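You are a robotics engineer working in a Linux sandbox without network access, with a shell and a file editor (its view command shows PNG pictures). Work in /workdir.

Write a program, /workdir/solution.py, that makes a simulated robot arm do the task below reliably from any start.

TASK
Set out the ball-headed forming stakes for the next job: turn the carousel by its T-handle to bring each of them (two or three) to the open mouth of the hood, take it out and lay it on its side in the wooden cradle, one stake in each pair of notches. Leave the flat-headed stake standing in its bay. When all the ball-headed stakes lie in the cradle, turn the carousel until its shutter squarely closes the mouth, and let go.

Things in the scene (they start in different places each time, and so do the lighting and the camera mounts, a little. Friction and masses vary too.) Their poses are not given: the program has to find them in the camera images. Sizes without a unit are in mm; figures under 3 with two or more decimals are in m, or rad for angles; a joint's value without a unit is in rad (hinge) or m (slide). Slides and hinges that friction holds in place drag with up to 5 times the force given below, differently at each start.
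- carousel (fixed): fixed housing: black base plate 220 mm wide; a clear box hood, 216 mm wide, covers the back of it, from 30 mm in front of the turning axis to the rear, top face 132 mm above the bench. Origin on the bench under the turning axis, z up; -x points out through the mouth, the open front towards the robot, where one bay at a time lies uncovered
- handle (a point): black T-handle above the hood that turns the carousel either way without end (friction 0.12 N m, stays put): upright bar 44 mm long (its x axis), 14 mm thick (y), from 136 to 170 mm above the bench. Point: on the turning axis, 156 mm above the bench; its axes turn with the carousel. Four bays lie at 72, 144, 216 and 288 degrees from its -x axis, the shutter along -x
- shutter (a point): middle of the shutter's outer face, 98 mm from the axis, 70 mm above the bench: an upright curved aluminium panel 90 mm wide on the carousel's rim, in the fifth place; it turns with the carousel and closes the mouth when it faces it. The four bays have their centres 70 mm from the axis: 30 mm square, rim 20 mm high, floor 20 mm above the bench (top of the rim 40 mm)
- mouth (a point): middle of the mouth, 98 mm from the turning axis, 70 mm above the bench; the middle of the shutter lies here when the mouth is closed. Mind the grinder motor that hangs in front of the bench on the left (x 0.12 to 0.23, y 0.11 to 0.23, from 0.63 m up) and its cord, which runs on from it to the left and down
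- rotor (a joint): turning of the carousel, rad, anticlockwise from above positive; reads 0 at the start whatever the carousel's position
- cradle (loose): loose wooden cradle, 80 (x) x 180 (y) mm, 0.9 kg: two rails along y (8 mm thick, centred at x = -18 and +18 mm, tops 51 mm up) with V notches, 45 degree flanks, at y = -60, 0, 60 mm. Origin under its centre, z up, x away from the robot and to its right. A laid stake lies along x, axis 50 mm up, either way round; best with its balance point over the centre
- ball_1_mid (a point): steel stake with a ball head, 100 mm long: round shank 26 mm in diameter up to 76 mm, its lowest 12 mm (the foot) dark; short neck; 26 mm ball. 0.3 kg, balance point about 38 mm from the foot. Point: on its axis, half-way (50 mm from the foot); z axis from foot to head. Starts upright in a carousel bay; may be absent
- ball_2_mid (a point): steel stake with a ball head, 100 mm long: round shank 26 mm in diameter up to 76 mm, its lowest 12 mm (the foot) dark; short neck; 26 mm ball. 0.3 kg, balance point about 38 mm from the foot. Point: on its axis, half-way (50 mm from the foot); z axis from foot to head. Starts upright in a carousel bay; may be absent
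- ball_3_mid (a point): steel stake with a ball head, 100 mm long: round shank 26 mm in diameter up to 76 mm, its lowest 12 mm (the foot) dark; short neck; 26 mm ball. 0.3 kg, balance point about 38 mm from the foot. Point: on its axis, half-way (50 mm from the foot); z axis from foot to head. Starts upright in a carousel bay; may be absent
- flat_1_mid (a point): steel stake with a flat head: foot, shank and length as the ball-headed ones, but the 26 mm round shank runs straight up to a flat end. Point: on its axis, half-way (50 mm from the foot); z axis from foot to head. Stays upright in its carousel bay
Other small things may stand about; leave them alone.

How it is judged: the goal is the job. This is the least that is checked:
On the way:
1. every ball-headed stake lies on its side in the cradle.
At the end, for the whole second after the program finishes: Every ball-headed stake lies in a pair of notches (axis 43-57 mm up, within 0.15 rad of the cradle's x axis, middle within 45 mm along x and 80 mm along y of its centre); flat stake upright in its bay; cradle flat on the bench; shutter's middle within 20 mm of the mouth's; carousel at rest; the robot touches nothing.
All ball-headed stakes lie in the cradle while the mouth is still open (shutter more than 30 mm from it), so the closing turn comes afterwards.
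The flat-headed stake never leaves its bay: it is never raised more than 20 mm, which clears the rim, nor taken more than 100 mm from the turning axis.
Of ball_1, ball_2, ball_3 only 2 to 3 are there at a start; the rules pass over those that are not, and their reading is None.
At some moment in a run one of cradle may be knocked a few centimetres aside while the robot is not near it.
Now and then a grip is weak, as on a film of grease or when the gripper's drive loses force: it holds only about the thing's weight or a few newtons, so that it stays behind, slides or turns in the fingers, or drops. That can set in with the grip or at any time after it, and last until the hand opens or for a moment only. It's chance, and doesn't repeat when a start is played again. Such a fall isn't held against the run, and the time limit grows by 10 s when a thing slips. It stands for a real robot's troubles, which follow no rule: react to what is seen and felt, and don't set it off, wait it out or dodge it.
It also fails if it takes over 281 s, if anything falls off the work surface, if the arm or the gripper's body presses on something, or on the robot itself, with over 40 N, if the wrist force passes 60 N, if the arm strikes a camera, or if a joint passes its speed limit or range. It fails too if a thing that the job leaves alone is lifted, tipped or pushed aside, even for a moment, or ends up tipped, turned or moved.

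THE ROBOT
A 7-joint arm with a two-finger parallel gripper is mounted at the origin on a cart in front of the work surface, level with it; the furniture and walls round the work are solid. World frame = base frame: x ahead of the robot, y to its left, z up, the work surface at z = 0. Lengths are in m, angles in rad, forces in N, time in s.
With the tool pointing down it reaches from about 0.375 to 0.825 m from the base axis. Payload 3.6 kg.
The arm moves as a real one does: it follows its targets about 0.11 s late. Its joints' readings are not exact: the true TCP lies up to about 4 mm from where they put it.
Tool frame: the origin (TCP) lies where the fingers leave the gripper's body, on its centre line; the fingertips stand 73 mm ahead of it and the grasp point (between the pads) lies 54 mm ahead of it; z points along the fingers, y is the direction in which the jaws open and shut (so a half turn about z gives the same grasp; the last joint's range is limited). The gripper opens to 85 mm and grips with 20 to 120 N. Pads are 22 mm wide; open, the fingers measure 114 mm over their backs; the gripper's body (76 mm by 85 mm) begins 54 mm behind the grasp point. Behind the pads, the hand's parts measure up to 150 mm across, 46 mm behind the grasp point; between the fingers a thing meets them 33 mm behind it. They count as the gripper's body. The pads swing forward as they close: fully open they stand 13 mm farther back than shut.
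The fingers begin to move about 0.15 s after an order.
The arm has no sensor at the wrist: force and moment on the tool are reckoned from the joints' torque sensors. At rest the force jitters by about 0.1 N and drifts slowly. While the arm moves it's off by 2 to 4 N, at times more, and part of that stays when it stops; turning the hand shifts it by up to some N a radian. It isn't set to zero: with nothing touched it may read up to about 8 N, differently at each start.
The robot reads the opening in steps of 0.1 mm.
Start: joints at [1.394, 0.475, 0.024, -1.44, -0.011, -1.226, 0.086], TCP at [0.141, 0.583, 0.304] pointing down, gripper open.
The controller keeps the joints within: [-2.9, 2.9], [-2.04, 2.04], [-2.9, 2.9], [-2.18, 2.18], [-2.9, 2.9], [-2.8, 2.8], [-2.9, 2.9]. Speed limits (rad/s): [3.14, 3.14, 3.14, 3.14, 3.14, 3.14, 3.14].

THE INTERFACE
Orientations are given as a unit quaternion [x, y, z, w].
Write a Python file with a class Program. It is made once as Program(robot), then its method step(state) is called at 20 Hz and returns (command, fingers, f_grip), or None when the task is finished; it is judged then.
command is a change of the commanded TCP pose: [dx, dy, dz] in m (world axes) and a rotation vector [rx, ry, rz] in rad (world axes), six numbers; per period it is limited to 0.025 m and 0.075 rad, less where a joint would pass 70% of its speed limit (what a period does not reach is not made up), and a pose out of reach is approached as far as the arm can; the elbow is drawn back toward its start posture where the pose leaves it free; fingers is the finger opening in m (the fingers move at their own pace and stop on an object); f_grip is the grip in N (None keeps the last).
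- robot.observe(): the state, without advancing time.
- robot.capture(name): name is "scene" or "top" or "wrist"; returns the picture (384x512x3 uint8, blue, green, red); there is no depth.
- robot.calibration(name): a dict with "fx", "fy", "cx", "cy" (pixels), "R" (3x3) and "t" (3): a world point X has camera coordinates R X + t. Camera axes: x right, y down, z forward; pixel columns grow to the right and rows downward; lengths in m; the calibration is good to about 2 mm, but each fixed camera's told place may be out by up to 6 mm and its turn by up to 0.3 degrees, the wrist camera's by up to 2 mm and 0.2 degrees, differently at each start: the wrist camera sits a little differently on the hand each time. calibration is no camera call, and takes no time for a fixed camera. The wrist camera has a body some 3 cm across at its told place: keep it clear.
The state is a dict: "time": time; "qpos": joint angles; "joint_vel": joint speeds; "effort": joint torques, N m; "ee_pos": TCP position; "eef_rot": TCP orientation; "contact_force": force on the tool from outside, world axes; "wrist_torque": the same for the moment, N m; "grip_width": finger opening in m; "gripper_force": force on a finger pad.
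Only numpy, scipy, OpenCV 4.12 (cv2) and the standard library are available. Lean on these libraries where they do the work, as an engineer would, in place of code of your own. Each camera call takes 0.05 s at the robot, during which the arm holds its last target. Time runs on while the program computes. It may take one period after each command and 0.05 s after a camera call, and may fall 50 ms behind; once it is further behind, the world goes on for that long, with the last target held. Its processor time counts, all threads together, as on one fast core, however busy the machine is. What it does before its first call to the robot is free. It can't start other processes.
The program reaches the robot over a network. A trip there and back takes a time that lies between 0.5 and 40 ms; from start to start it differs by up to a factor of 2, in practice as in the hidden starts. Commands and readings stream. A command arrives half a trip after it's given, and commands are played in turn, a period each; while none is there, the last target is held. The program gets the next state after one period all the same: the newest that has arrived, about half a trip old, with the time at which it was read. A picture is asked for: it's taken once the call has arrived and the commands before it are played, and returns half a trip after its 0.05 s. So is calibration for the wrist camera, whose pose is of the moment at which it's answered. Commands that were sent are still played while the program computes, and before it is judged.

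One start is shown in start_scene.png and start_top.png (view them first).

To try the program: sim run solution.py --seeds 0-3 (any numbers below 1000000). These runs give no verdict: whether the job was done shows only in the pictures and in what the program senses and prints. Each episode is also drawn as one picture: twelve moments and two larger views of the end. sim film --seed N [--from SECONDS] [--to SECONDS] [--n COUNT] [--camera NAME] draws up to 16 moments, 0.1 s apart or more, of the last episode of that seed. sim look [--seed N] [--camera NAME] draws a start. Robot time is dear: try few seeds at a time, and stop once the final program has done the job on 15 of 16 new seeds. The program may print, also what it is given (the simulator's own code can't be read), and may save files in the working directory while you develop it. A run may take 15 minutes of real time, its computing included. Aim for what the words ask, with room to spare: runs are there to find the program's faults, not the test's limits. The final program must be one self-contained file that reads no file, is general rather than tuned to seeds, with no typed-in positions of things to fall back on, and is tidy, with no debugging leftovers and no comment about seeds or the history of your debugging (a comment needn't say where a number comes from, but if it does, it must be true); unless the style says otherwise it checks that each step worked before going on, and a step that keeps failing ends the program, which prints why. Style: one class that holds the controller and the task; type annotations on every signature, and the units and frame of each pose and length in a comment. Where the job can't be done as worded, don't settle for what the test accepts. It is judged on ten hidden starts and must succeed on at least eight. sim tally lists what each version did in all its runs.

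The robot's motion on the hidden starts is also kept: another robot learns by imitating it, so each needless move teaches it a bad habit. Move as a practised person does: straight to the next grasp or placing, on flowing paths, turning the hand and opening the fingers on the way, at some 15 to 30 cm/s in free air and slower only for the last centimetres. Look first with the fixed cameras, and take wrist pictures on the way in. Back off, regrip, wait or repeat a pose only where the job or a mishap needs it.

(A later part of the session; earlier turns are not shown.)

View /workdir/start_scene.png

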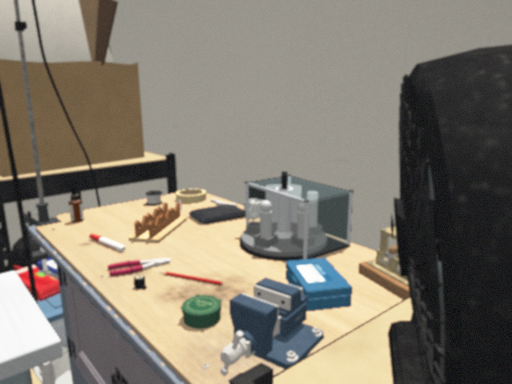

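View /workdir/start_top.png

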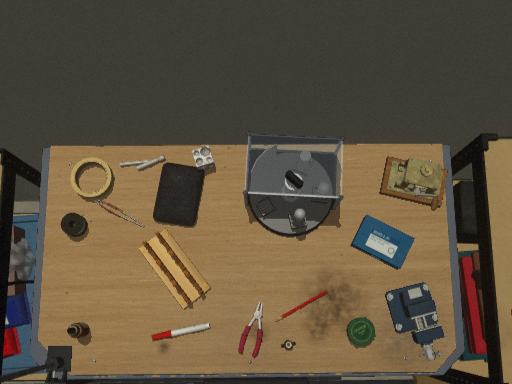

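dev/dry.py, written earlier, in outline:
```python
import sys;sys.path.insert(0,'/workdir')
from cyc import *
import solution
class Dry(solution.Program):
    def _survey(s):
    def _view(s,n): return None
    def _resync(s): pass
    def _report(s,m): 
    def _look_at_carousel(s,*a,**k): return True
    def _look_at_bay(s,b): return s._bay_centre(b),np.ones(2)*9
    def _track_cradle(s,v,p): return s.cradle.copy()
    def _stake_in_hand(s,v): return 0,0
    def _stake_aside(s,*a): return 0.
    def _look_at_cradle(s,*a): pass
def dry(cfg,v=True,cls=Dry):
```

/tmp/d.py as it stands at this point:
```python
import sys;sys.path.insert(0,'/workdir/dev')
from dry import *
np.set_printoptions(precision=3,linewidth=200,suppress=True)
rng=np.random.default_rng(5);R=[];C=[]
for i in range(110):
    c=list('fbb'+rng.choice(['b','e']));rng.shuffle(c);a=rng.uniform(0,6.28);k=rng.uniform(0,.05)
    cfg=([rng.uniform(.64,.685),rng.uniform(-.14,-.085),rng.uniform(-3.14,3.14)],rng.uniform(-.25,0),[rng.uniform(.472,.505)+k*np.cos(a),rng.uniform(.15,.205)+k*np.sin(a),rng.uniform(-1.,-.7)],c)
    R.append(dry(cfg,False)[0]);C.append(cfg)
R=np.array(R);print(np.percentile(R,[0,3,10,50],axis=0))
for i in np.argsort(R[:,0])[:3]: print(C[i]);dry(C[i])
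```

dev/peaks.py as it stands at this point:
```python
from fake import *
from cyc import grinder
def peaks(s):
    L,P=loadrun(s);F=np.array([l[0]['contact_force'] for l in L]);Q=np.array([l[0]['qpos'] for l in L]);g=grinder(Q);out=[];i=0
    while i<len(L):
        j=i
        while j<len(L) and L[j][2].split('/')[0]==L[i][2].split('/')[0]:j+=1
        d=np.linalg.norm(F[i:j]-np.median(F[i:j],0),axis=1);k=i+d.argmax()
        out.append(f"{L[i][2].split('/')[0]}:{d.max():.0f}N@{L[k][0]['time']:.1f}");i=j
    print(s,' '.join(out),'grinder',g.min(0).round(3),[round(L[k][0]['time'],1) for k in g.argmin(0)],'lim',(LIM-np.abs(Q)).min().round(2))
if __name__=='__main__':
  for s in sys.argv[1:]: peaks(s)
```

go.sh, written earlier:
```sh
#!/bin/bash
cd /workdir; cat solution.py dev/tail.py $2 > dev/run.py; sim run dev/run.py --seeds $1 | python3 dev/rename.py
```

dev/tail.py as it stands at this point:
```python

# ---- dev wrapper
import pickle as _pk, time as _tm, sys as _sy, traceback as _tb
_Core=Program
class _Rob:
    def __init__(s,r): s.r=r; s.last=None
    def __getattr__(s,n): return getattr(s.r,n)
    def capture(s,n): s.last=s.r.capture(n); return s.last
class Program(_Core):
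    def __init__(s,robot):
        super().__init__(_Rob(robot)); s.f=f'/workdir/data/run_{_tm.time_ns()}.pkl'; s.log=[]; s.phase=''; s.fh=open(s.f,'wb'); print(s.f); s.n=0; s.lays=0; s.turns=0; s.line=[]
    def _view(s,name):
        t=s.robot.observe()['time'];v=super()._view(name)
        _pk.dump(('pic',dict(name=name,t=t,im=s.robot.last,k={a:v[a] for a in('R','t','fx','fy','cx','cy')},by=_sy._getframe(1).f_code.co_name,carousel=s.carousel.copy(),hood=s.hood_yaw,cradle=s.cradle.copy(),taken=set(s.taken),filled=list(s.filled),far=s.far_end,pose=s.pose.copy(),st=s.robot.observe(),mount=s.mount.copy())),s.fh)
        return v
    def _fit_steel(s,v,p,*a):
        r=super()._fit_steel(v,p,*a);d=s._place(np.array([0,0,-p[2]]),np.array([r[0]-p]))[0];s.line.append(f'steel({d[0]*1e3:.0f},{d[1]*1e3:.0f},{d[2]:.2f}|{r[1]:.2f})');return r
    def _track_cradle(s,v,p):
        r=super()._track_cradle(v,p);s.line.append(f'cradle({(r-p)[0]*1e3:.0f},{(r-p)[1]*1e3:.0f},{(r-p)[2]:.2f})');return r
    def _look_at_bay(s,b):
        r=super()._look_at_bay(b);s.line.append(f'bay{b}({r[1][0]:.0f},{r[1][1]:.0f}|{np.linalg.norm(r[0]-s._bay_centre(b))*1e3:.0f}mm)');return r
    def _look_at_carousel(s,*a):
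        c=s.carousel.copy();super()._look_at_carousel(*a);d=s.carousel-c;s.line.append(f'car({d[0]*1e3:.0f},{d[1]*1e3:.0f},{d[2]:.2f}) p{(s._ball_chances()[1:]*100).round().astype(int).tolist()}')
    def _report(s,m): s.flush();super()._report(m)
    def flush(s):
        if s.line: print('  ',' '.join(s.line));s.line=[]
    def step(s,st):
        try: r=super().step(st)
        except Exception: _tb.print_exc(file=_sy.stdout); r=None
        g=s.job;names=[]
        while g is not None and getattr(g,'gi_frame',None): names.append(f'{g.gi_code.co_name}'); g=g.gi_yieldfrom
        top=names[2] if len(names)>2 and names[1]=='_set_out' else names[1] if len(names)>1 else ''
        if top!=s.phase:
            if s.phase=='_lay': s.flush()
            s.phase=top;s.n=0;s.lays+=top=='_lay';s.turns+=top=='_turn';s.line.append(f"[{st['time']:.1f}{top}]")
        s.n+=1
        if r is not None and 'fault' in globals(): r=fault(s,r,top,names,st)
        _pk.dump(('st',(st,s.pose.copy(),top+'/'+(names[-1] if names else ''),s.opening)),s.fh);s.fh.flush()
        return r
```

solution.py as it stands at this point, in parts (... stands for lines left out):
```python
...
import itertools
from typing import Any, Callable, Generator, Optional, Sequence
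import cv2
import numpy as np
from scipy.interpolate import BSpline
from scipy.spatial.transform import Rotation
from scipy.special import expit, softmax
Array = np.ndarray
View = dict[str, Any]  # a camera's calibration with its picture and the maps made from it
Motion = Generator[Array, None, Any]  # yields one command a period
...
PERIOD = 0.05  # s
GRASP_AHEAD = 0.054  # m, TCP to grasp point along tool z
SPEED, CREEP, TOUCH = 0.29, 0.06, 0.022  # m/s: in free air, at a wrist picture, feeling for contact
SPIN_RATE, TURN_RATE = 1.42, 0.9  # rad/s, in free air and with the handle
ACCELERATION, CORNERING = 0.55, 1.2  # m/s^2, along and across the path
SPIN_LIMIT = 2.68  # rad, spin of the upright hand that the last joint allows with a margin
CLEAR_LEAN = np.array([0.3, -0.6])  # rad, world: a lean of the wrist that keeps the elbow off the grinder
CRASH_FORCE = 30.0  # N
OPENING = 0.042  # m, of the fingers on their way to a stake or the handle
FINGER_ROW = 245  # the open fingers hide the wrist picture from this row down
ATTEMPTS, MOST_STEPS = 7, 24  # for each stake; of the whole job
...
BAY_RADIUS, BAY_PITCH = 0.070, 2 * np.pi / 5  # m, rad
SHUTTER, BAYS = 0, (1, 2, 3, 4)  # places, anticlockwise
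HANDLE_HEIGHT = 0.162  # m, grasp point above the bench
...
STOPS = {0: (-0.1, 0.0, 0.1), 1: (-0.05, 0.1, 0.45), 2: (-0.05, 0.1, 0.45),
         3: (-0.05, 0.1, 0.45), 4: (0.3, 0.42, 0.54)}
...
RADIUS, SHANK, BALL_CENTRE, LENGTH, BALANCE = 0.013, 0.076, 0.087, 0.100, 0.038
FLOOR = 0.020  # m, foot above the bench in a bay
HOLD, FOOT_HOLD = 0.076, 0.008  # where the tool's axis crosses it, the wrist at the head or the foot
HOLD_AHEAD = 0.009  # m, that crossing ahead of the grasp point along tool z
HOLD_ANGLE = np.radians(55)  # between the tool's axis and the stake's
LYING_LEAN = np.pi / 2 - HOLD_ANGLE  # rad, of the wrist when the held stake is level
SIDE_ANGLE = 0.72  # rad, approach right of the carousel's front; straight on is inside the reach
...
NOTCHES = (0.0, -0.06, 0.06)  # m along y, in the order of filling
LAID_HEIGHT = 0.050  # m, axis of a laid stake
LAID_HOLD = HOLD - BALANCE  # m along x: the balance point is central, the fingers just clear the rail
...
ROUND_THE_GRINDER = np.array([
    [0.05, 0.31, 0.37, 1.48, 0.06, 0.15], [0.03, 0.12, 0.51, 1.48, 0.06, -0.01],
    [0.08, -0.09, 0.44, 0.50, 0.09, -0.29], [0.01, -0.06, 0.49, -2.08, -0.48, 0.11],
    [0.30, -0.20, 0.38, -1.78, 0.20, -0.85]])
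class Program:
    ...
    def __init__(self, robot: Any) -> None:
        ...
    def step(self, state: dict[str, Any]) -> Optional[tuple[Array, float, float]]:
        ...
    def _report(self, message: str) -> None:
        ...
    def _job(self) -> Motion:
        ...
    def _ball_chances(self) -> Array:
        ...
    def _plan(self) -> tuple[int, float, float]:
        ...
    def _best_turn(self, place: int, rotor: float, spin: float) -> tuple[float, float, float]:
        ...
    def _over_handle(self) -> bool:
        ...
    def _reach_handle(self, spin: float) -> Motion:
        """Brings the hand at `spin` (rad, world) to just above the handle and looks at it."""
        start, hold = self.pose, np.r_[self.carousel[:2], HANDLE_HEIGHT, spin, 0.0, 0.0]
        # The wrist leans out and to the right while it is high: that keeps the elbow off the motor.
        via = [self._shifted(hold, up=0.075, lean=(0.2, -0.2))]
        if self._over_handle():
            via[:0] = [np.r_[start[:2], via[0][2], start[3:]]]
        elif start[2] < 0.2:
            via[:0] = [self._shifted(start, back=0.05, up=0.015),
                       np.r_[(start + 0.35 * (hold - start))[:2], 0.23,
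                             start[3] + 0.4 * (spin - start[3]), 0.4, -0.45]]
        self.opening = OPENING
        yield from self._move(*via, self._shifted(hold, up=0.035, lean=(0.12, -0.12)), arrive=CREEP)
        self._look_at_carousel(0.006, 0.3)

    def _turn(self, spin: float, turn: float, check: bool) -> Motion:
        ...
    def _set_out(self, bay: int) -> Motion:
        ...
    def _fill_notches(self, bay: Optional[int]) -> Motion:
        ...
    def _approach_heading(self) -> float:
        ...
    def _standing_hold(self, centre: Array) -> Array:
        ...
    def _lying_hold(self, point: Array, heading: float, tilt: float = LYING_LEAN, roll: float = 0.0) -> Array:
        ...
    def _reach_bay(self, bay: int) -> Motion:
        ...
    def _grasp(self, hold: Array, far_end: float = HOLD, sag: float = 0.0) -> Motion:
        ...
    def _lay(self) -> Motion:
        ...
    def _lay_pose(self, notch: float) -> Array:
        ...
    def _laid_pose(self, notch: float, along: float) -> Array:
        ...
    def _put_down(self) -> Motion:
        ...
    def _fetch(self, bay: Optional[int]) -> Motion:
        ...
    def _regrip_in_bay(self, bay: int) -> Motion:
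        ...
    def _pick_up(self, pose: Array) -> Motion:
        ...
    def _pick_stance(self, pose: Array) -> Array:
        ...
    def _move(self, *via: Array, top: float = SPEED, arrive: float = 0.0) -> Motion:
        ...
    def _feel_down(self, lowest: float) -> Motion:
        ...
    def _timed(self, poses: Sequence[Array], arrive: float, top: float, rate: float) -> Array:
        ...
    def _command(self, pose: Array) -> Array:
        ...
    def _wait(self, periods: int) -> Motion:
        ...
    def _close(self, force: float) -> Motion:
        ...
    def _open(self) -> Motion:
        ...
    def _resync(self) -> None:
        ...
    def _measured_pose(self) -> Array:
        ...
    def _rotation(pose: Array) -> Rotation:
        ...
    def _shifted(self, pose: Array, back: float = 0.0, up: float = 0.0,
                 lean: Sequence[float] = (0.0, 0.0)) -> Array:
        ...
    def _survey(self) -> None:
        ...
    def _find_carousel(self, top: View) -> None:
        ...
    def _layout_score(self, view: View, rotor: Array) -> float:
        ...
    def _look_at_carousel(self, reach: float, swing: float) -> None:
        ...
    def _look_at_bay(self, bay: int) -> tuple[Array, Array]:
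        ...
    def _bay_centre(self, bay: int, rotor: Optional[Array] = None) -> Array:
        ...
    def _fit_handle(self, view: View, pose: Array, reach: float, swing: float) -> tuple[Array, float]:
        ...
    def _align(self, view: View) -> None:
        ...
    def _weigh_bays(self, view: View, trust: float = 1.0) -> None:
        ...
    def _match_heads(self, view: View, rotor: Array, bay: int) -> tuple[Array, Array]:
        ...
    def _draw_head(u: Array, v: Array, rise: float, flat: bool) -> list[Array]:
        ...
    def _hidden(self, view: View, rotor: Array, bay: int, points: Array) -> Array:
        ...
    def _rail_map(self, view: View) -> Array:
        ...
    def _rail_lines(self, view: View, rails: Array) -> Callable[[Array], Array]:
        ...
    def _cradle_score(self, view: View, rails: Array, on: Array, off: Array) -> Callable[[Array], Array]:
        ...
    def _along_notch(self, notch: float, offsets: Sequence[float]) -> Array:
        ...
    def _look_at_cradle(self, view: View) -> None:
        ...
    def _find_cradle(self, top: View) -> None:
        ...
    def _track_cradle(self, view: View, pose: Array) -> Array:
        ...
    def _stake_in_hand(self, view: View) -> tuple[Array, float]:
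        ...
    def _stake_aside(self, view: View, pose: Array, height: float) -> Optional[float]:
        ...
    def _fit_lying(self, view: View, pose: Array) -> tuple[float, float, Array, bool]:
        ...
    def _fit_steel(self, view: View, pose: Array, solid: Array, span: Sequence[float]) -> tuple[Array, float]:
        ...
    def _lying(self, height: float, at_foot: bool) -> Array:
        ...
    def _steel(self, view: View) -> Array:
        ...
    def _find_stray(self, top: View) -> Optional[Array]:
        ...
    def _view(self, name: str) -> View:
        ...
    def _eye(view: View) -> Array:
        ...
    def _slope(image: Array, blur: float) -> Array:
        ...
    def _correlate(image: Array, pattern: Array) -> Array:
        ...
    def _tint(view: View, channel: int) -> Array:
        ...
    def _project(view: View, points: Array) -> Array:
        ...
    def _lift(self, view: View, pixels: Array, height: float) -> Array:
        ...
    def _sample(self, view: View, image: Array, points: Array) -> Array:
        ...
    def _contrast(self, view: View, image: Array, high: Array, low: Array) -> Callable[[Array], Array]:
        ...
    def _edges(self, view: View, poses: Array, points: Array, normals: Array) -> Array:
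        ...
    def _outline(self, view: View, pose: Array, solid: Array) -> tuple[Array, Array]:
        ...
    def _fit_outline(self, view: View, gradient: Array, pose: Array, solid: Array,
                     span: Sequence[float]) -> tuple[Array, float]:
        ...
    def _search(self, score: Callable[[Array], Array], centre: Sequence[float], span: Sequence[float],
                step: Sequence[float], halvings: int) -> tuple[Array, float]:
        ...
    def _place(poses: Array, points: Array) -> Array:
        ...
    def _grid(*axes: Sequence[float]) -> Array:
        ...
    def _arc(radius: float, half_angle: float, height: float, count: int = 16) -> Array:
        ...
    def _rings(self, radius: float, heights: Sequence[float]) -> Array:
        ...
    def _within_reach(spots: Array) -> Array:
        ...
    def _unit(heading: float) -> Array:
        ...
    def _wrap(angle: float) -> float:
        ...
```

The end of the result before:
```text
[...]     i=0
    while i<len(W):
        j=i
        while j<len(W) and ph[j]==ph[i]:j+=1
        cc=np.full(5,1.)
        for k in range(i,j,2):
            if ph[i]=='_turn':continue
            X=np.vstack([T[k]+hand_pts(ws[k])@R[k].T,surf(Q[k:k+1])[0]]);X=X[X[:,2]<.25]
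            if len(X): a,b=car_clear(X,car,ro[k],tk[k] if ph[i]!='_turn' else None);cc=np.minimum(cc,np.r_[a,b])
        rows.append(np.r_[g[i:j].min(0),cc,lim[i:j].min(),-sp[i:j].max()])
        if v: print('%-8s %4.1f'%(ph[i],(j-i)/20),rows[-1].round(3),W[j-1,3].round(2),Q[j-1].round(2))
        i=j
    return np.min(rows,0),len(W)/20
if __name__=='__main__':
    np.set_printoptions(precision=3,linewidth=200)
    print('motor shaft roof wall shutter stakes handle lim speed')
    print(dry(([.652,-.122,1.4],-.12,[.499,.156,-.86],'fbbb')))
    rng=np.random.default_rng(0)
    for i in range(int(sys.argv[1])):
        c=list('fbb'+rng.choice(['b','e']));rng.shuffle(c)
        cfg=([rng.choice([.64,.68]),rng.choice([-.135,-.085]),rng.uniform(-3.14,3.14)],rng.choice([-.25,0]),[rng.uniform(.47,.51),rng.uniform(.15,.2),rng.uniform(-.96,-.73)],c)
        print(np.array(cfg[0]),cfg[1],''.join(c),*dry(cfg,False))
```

```bash
cd /workdir && export OMP_NUM_THREADS=1 && nproc && cp solution.py dev/v4a.py && cat > /tmp/e.py <<'E'
import sys;sys.path.insert(0,'/workdir/dev')
from dry import *
from multiprocessing import Pool
np.set_printoptions(precision=3,linewidth=200,suppress=True)
def mk(sh,z,lx,ly):
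    class D(Dry):
        def _reach_handle(self, spin):
            start, hold = self.pose, np.r_[self.carousel[:2], .162, spin, 0.0, 0.0]
            via = [self._shifted(hold, up=0.075, lean=(0.2, -0.2))]
            if self._over_handle():
                via[:0] = [np.r_[start[:2], via[0][2], start[3:]]]
            elif start[2] < 0.2:
                via[:0] = [self._shifted(start, back=0.05, up=0.015),
                           np.r_[(start + 0.35 * (hold - start))[:2], z, start[3] + sh * (spin - start[3]), lx, ly]]
            self.opening = .042
            yield from self._move(*via, self._shifted(hold, up=0.035, lean=(0.12, -0.12)), arrive=.06)
    return D
rng=np.random.default_rng(5);C=[]
for i in range(110):
    c=list('fbb'+rng.choice(['b','e']));rng.shuffle(c);a=rng.uniform(0,6.28);k=rng.uniform(0,.05)
    C.append(([rng.uniform(.64,.685),rng.uniform(-.14,-.085),rng.uniform(-3.14,3.14)],rng.uniform(-.25,0),[rng.uniform(.472,.505)+k*np.cos(a),rng.uniform(.15,.205)+k*np.sin(a),rng.uniform(-1.,-.7)],c))
def f(p):
    r=[dry(c,False,mk(*p)) for c in C[:60]];return p,np.percentile([x[0] for x in r],[0,5],axis=0),np.mean([x[1] for x in r])
with Pool(4) as P:
    for p,a,t in P.imap(f,[(.4,.23,.4,-.45),(.25,.22,.5,-.55),(.4,.21,.5,-.6),(.25,.23,.4,-.45)]): print(p,t);print(a)
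E
time python3 /tmp/e.py
```

```text
1
(0.4, 0.23, 0.4, -0.45) 46.22166666666667
[[ 0.009  0.004  0.009  0.014  0.015  0.027  0.007  0.098 -2.033]
 [ 0.013  0.007  0.009  0.021  0.015  0.028  0.007  0.112 -1.925]]
(0.25, 0.22, 0.5, -0.55) 46.233333333333334
[[ 0.013  0.004  0.009  0.014  0.015  0.027  0.007  0.098 -2.033]
 [ 0.013  0.007  0.009  0.021  0.015  0.028  0.007  0.112 -1.925]]
(0.4, 0.21, 0.5, -0.6) 46.17583333333333
[[ 0.013  0.004  0.009  0.014  0.015  0.027  0.007  0.098 -2.033]
 [ 0.013  0.007  0.009  0.021  0.015  0.028  0.007  0.112 -1.925]]
(0.25, 0.23, 0.4, -0.45) 46.25833333333333
[[ 0.01   0.004  0.009  0.014  0.015  0.027  0.007  0.098 -2.033]
 [ 0.013  0.007  0.009  0.021  0.015  0.028  0.007  0.112 -1.925]]

real	1m0.258s
user	3m52.149s
sys	0m3.129s
```

```bash
cd /workdir && export OMP_NUM_THREADS=1 && python3 - <<'E'
s=open('solution.py').read()
a="""[:2], 0.23,
                             start[3] + 0.4 * (spin - start[3]), 0.4, -0.45]]"""
b="""[:2], 0.22,
                             start[3] + 0.3 * (spin - start[3]), 0.5, -0.55]]"""
assert a in s
open('solution.py','w').write(s.replace(a,b))
t=open('dev/tail.py').read()
t=t.replace("        top=names[2]","        names=[n for n in names if n!='_fill_notches']\n        top=names[2]")
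open('dev/tail.py','w').write(t)
E
python3 /tmp/d.py | head -8; dev/go.sh 12
```

```text
[[ 0.013  0.003  0.009  0.014  0.015  0.026  0.007  0.098 -2.033]
 [ 0.013  0.005  0.009  0.021  0.015  0.028  0.007  0.108 -1.95 ]
 [ 0.013  0.008  0.009  0.021  0.016  0.028  0.007  0.14  -1.834]
 [ 0.013  0.014  0.01   0.026  0.019  0.031  0.007  0.196 -1.456]]
([0.6704080006585512, -0.08993968014503753, -2.2864771609909083], -0.05417412382571929, [np.float64(0.4977464242346757), np.float64(0.15379000519597724), -0.8155404599332967], ['b', 'b', 'b', 'f'])
_move     6.4 [ 0.013  0.074  0.529  0.529  0.58   0.495  0.547  0.299 -1.409] -1.5 [-0.52  0.52  0.23 -1.33  0.39 -1.27  1.07]
_reach_bay  1.2 [ 0.081  0.088  0.034  0.058  0.16   0.058  0.063  0.228 -1.411] -2.52 [-0.8   0.54  0.23 -1.95  1.31 -0.81  0.86]
_grasp    0.9 [ 0.149  0.111  0.018  0.032  0.123  0.038  0.041  0.229 -0.226] -2.52 [-0.75  0.64  0.24 -1.93  1.41 -0.75  0.75]
seed 12: ran (54.18 s, 0.46 s of it while the program computed)
  peaks (forces smoothed over 0.04 s; joint_speed as a share of its limit): {'wrist_N': 23.22, 'joint_speed': 0.63}
  printed:
    /workdir/data/run_1799226282302102422.pkl
       cradle(-1,0,0.00) [0.0_move] car(6,-5,0.00) p[99, 0, 100, 94] [6.7_reach_bay] bay3(35,36|3mm) [7.9_grasp] [8.9_lay] steel(-3,-2,-0.01|0.60) cradle(20,23,0.00) steel(3,-1,0.00|0.86)
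       [14.5_reach_handle] car(-5,-3,0.02) p[100, 0, 100, 100] [16.4_turn] [22.5_reach_bay] bay1(34,37|3mm) [24.3_grasp] [25.3_lay] steel(1,-1,-0.04|0.70) cradle(0,1,0.01) steel(3,-1,0.00|0.95)
       [30.7_reach_handle] car(-0,1,0.00) p[100, 0, 100, 100] [32.5_turn] [38.4_reach_bay] bay4(35,37|3mm) [40.0_grasp] [41.0_lay] steel(1,-1,-0.01|0.68) cradle(-0,-1,-0.01) steel(1,-1,0.00|0.95)
       [46.4_reach_handle] car(0,0,-0.01) p[100, 0, 100, 100] [48.3_turn] car(0,2,-0.03) p[100, 0, 100, 100] cradle(-1,7,-0.01)
    52.7 s: done: 3 stakes laid, the mouth is closed
seed 12 drawn, picture: /workdir/pics/film_43_12.png
1 run
```

View /workdir/pics/film_43_12.png

```bash
cd /workdir && export OMP_NUM_THREADS=1 && python3 dev/peaks.py 12; cat dev/show.py; python3 dev/show.py 12
```

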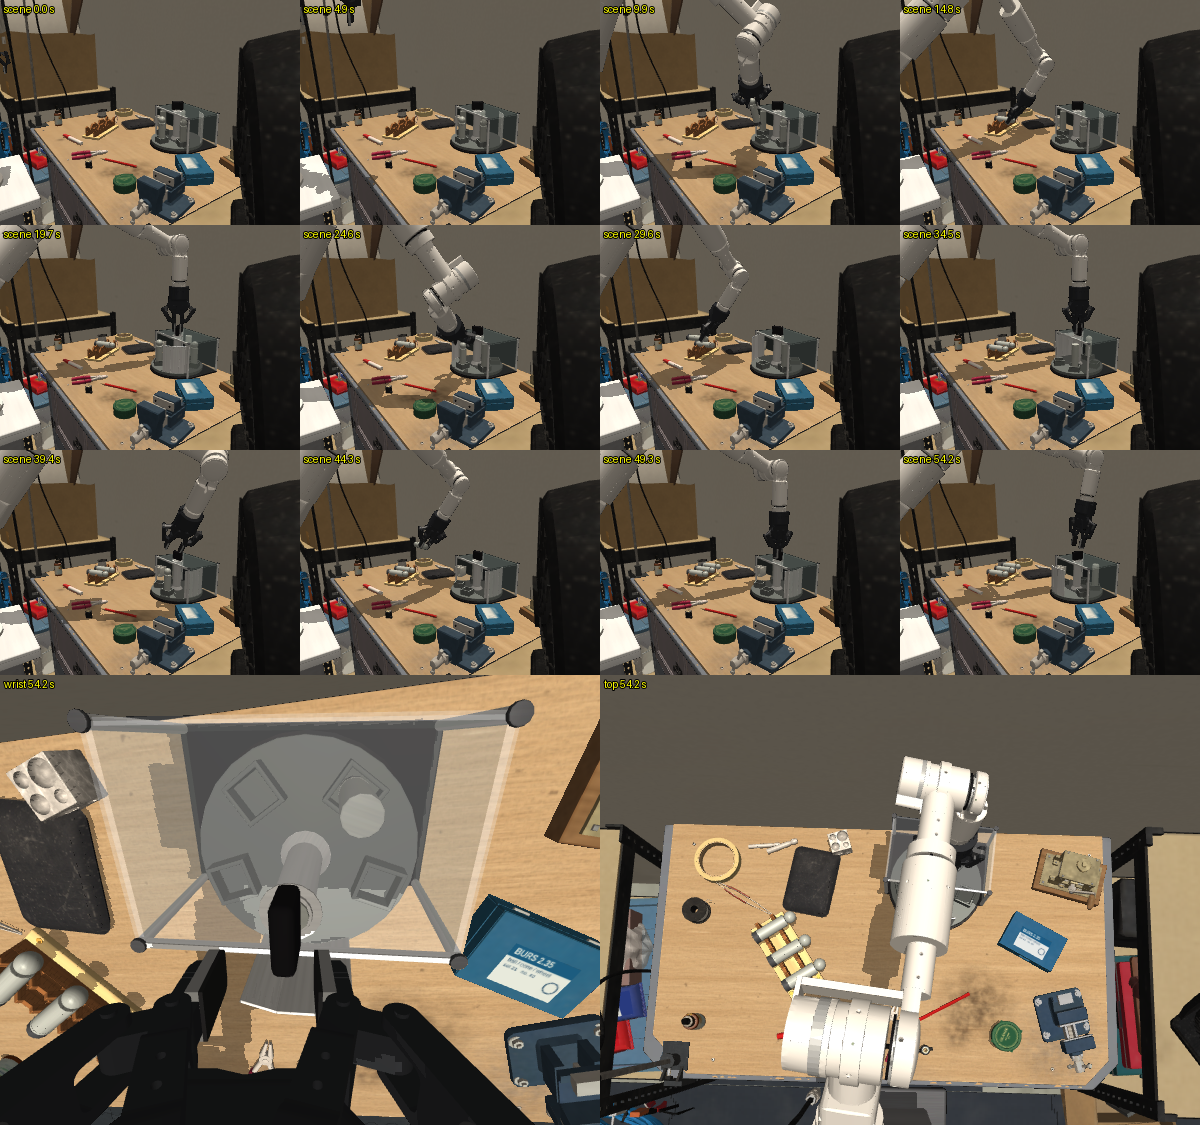

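```text
12 _move:3N@6.1 _reach_bay:3N@7.7 _grasp:3N@8.9 _lay:12N@14.4 _reach_handle:4N@16.1 _turn:22N@17.7 _reach_bay:3N@23.7 _grasp:4N@25.2 _lay:16N@30.4 _reach_handle:3N@31.0 _turn:14N@38.0 _reach_bay:3N@38.6 _grasp:5N@41.0 _lay:11N@46.3 _reach_handle:3N@48.1 _turn:23N@52.0 :0N@52.7 grinder [0.013 0.004] [5.2, 21.9] lim 0.2
from fake import *
s=sys.argv[1];L,P=loadrun(s)
ims=[]
for p in P:
    if p['name']=='wrist':
        im=p['im'].copy();cv2.putText(im,f"{p['t']:.1f} {p['by']}",(5,15),0,.5,(0,0,255),1);ims.append(im)
cv2.imwrite('pics/ma.png',grid(ims,4))
if len(sys.argv)>2:
  np.set_printoptions(precision=1)
  for i,(st,pose,ph,op) in enumerate(L):
    if any(a<=st['time']<=b for a,b in zip(map(float,sys.argv[2::2]),map(float,sys.argv[3::2]))):
        R=solution.Program._rotation(L[i-3][1]);e=st['ee_pos']-(L[i-3][1][:3]-R.apply([0,0,.054]))
        print(f"{st['time']:.2f} {ph:14s} z {pose[2]*1e3:.1f} spin {pose[3]:.2f} err",e*1e3,'F',st['contact_force'],'M',(st['wrist_torque']*10),f"w {st['grip_width']*1e3:.1f} g {st['gripper_force']:.0f}")
```

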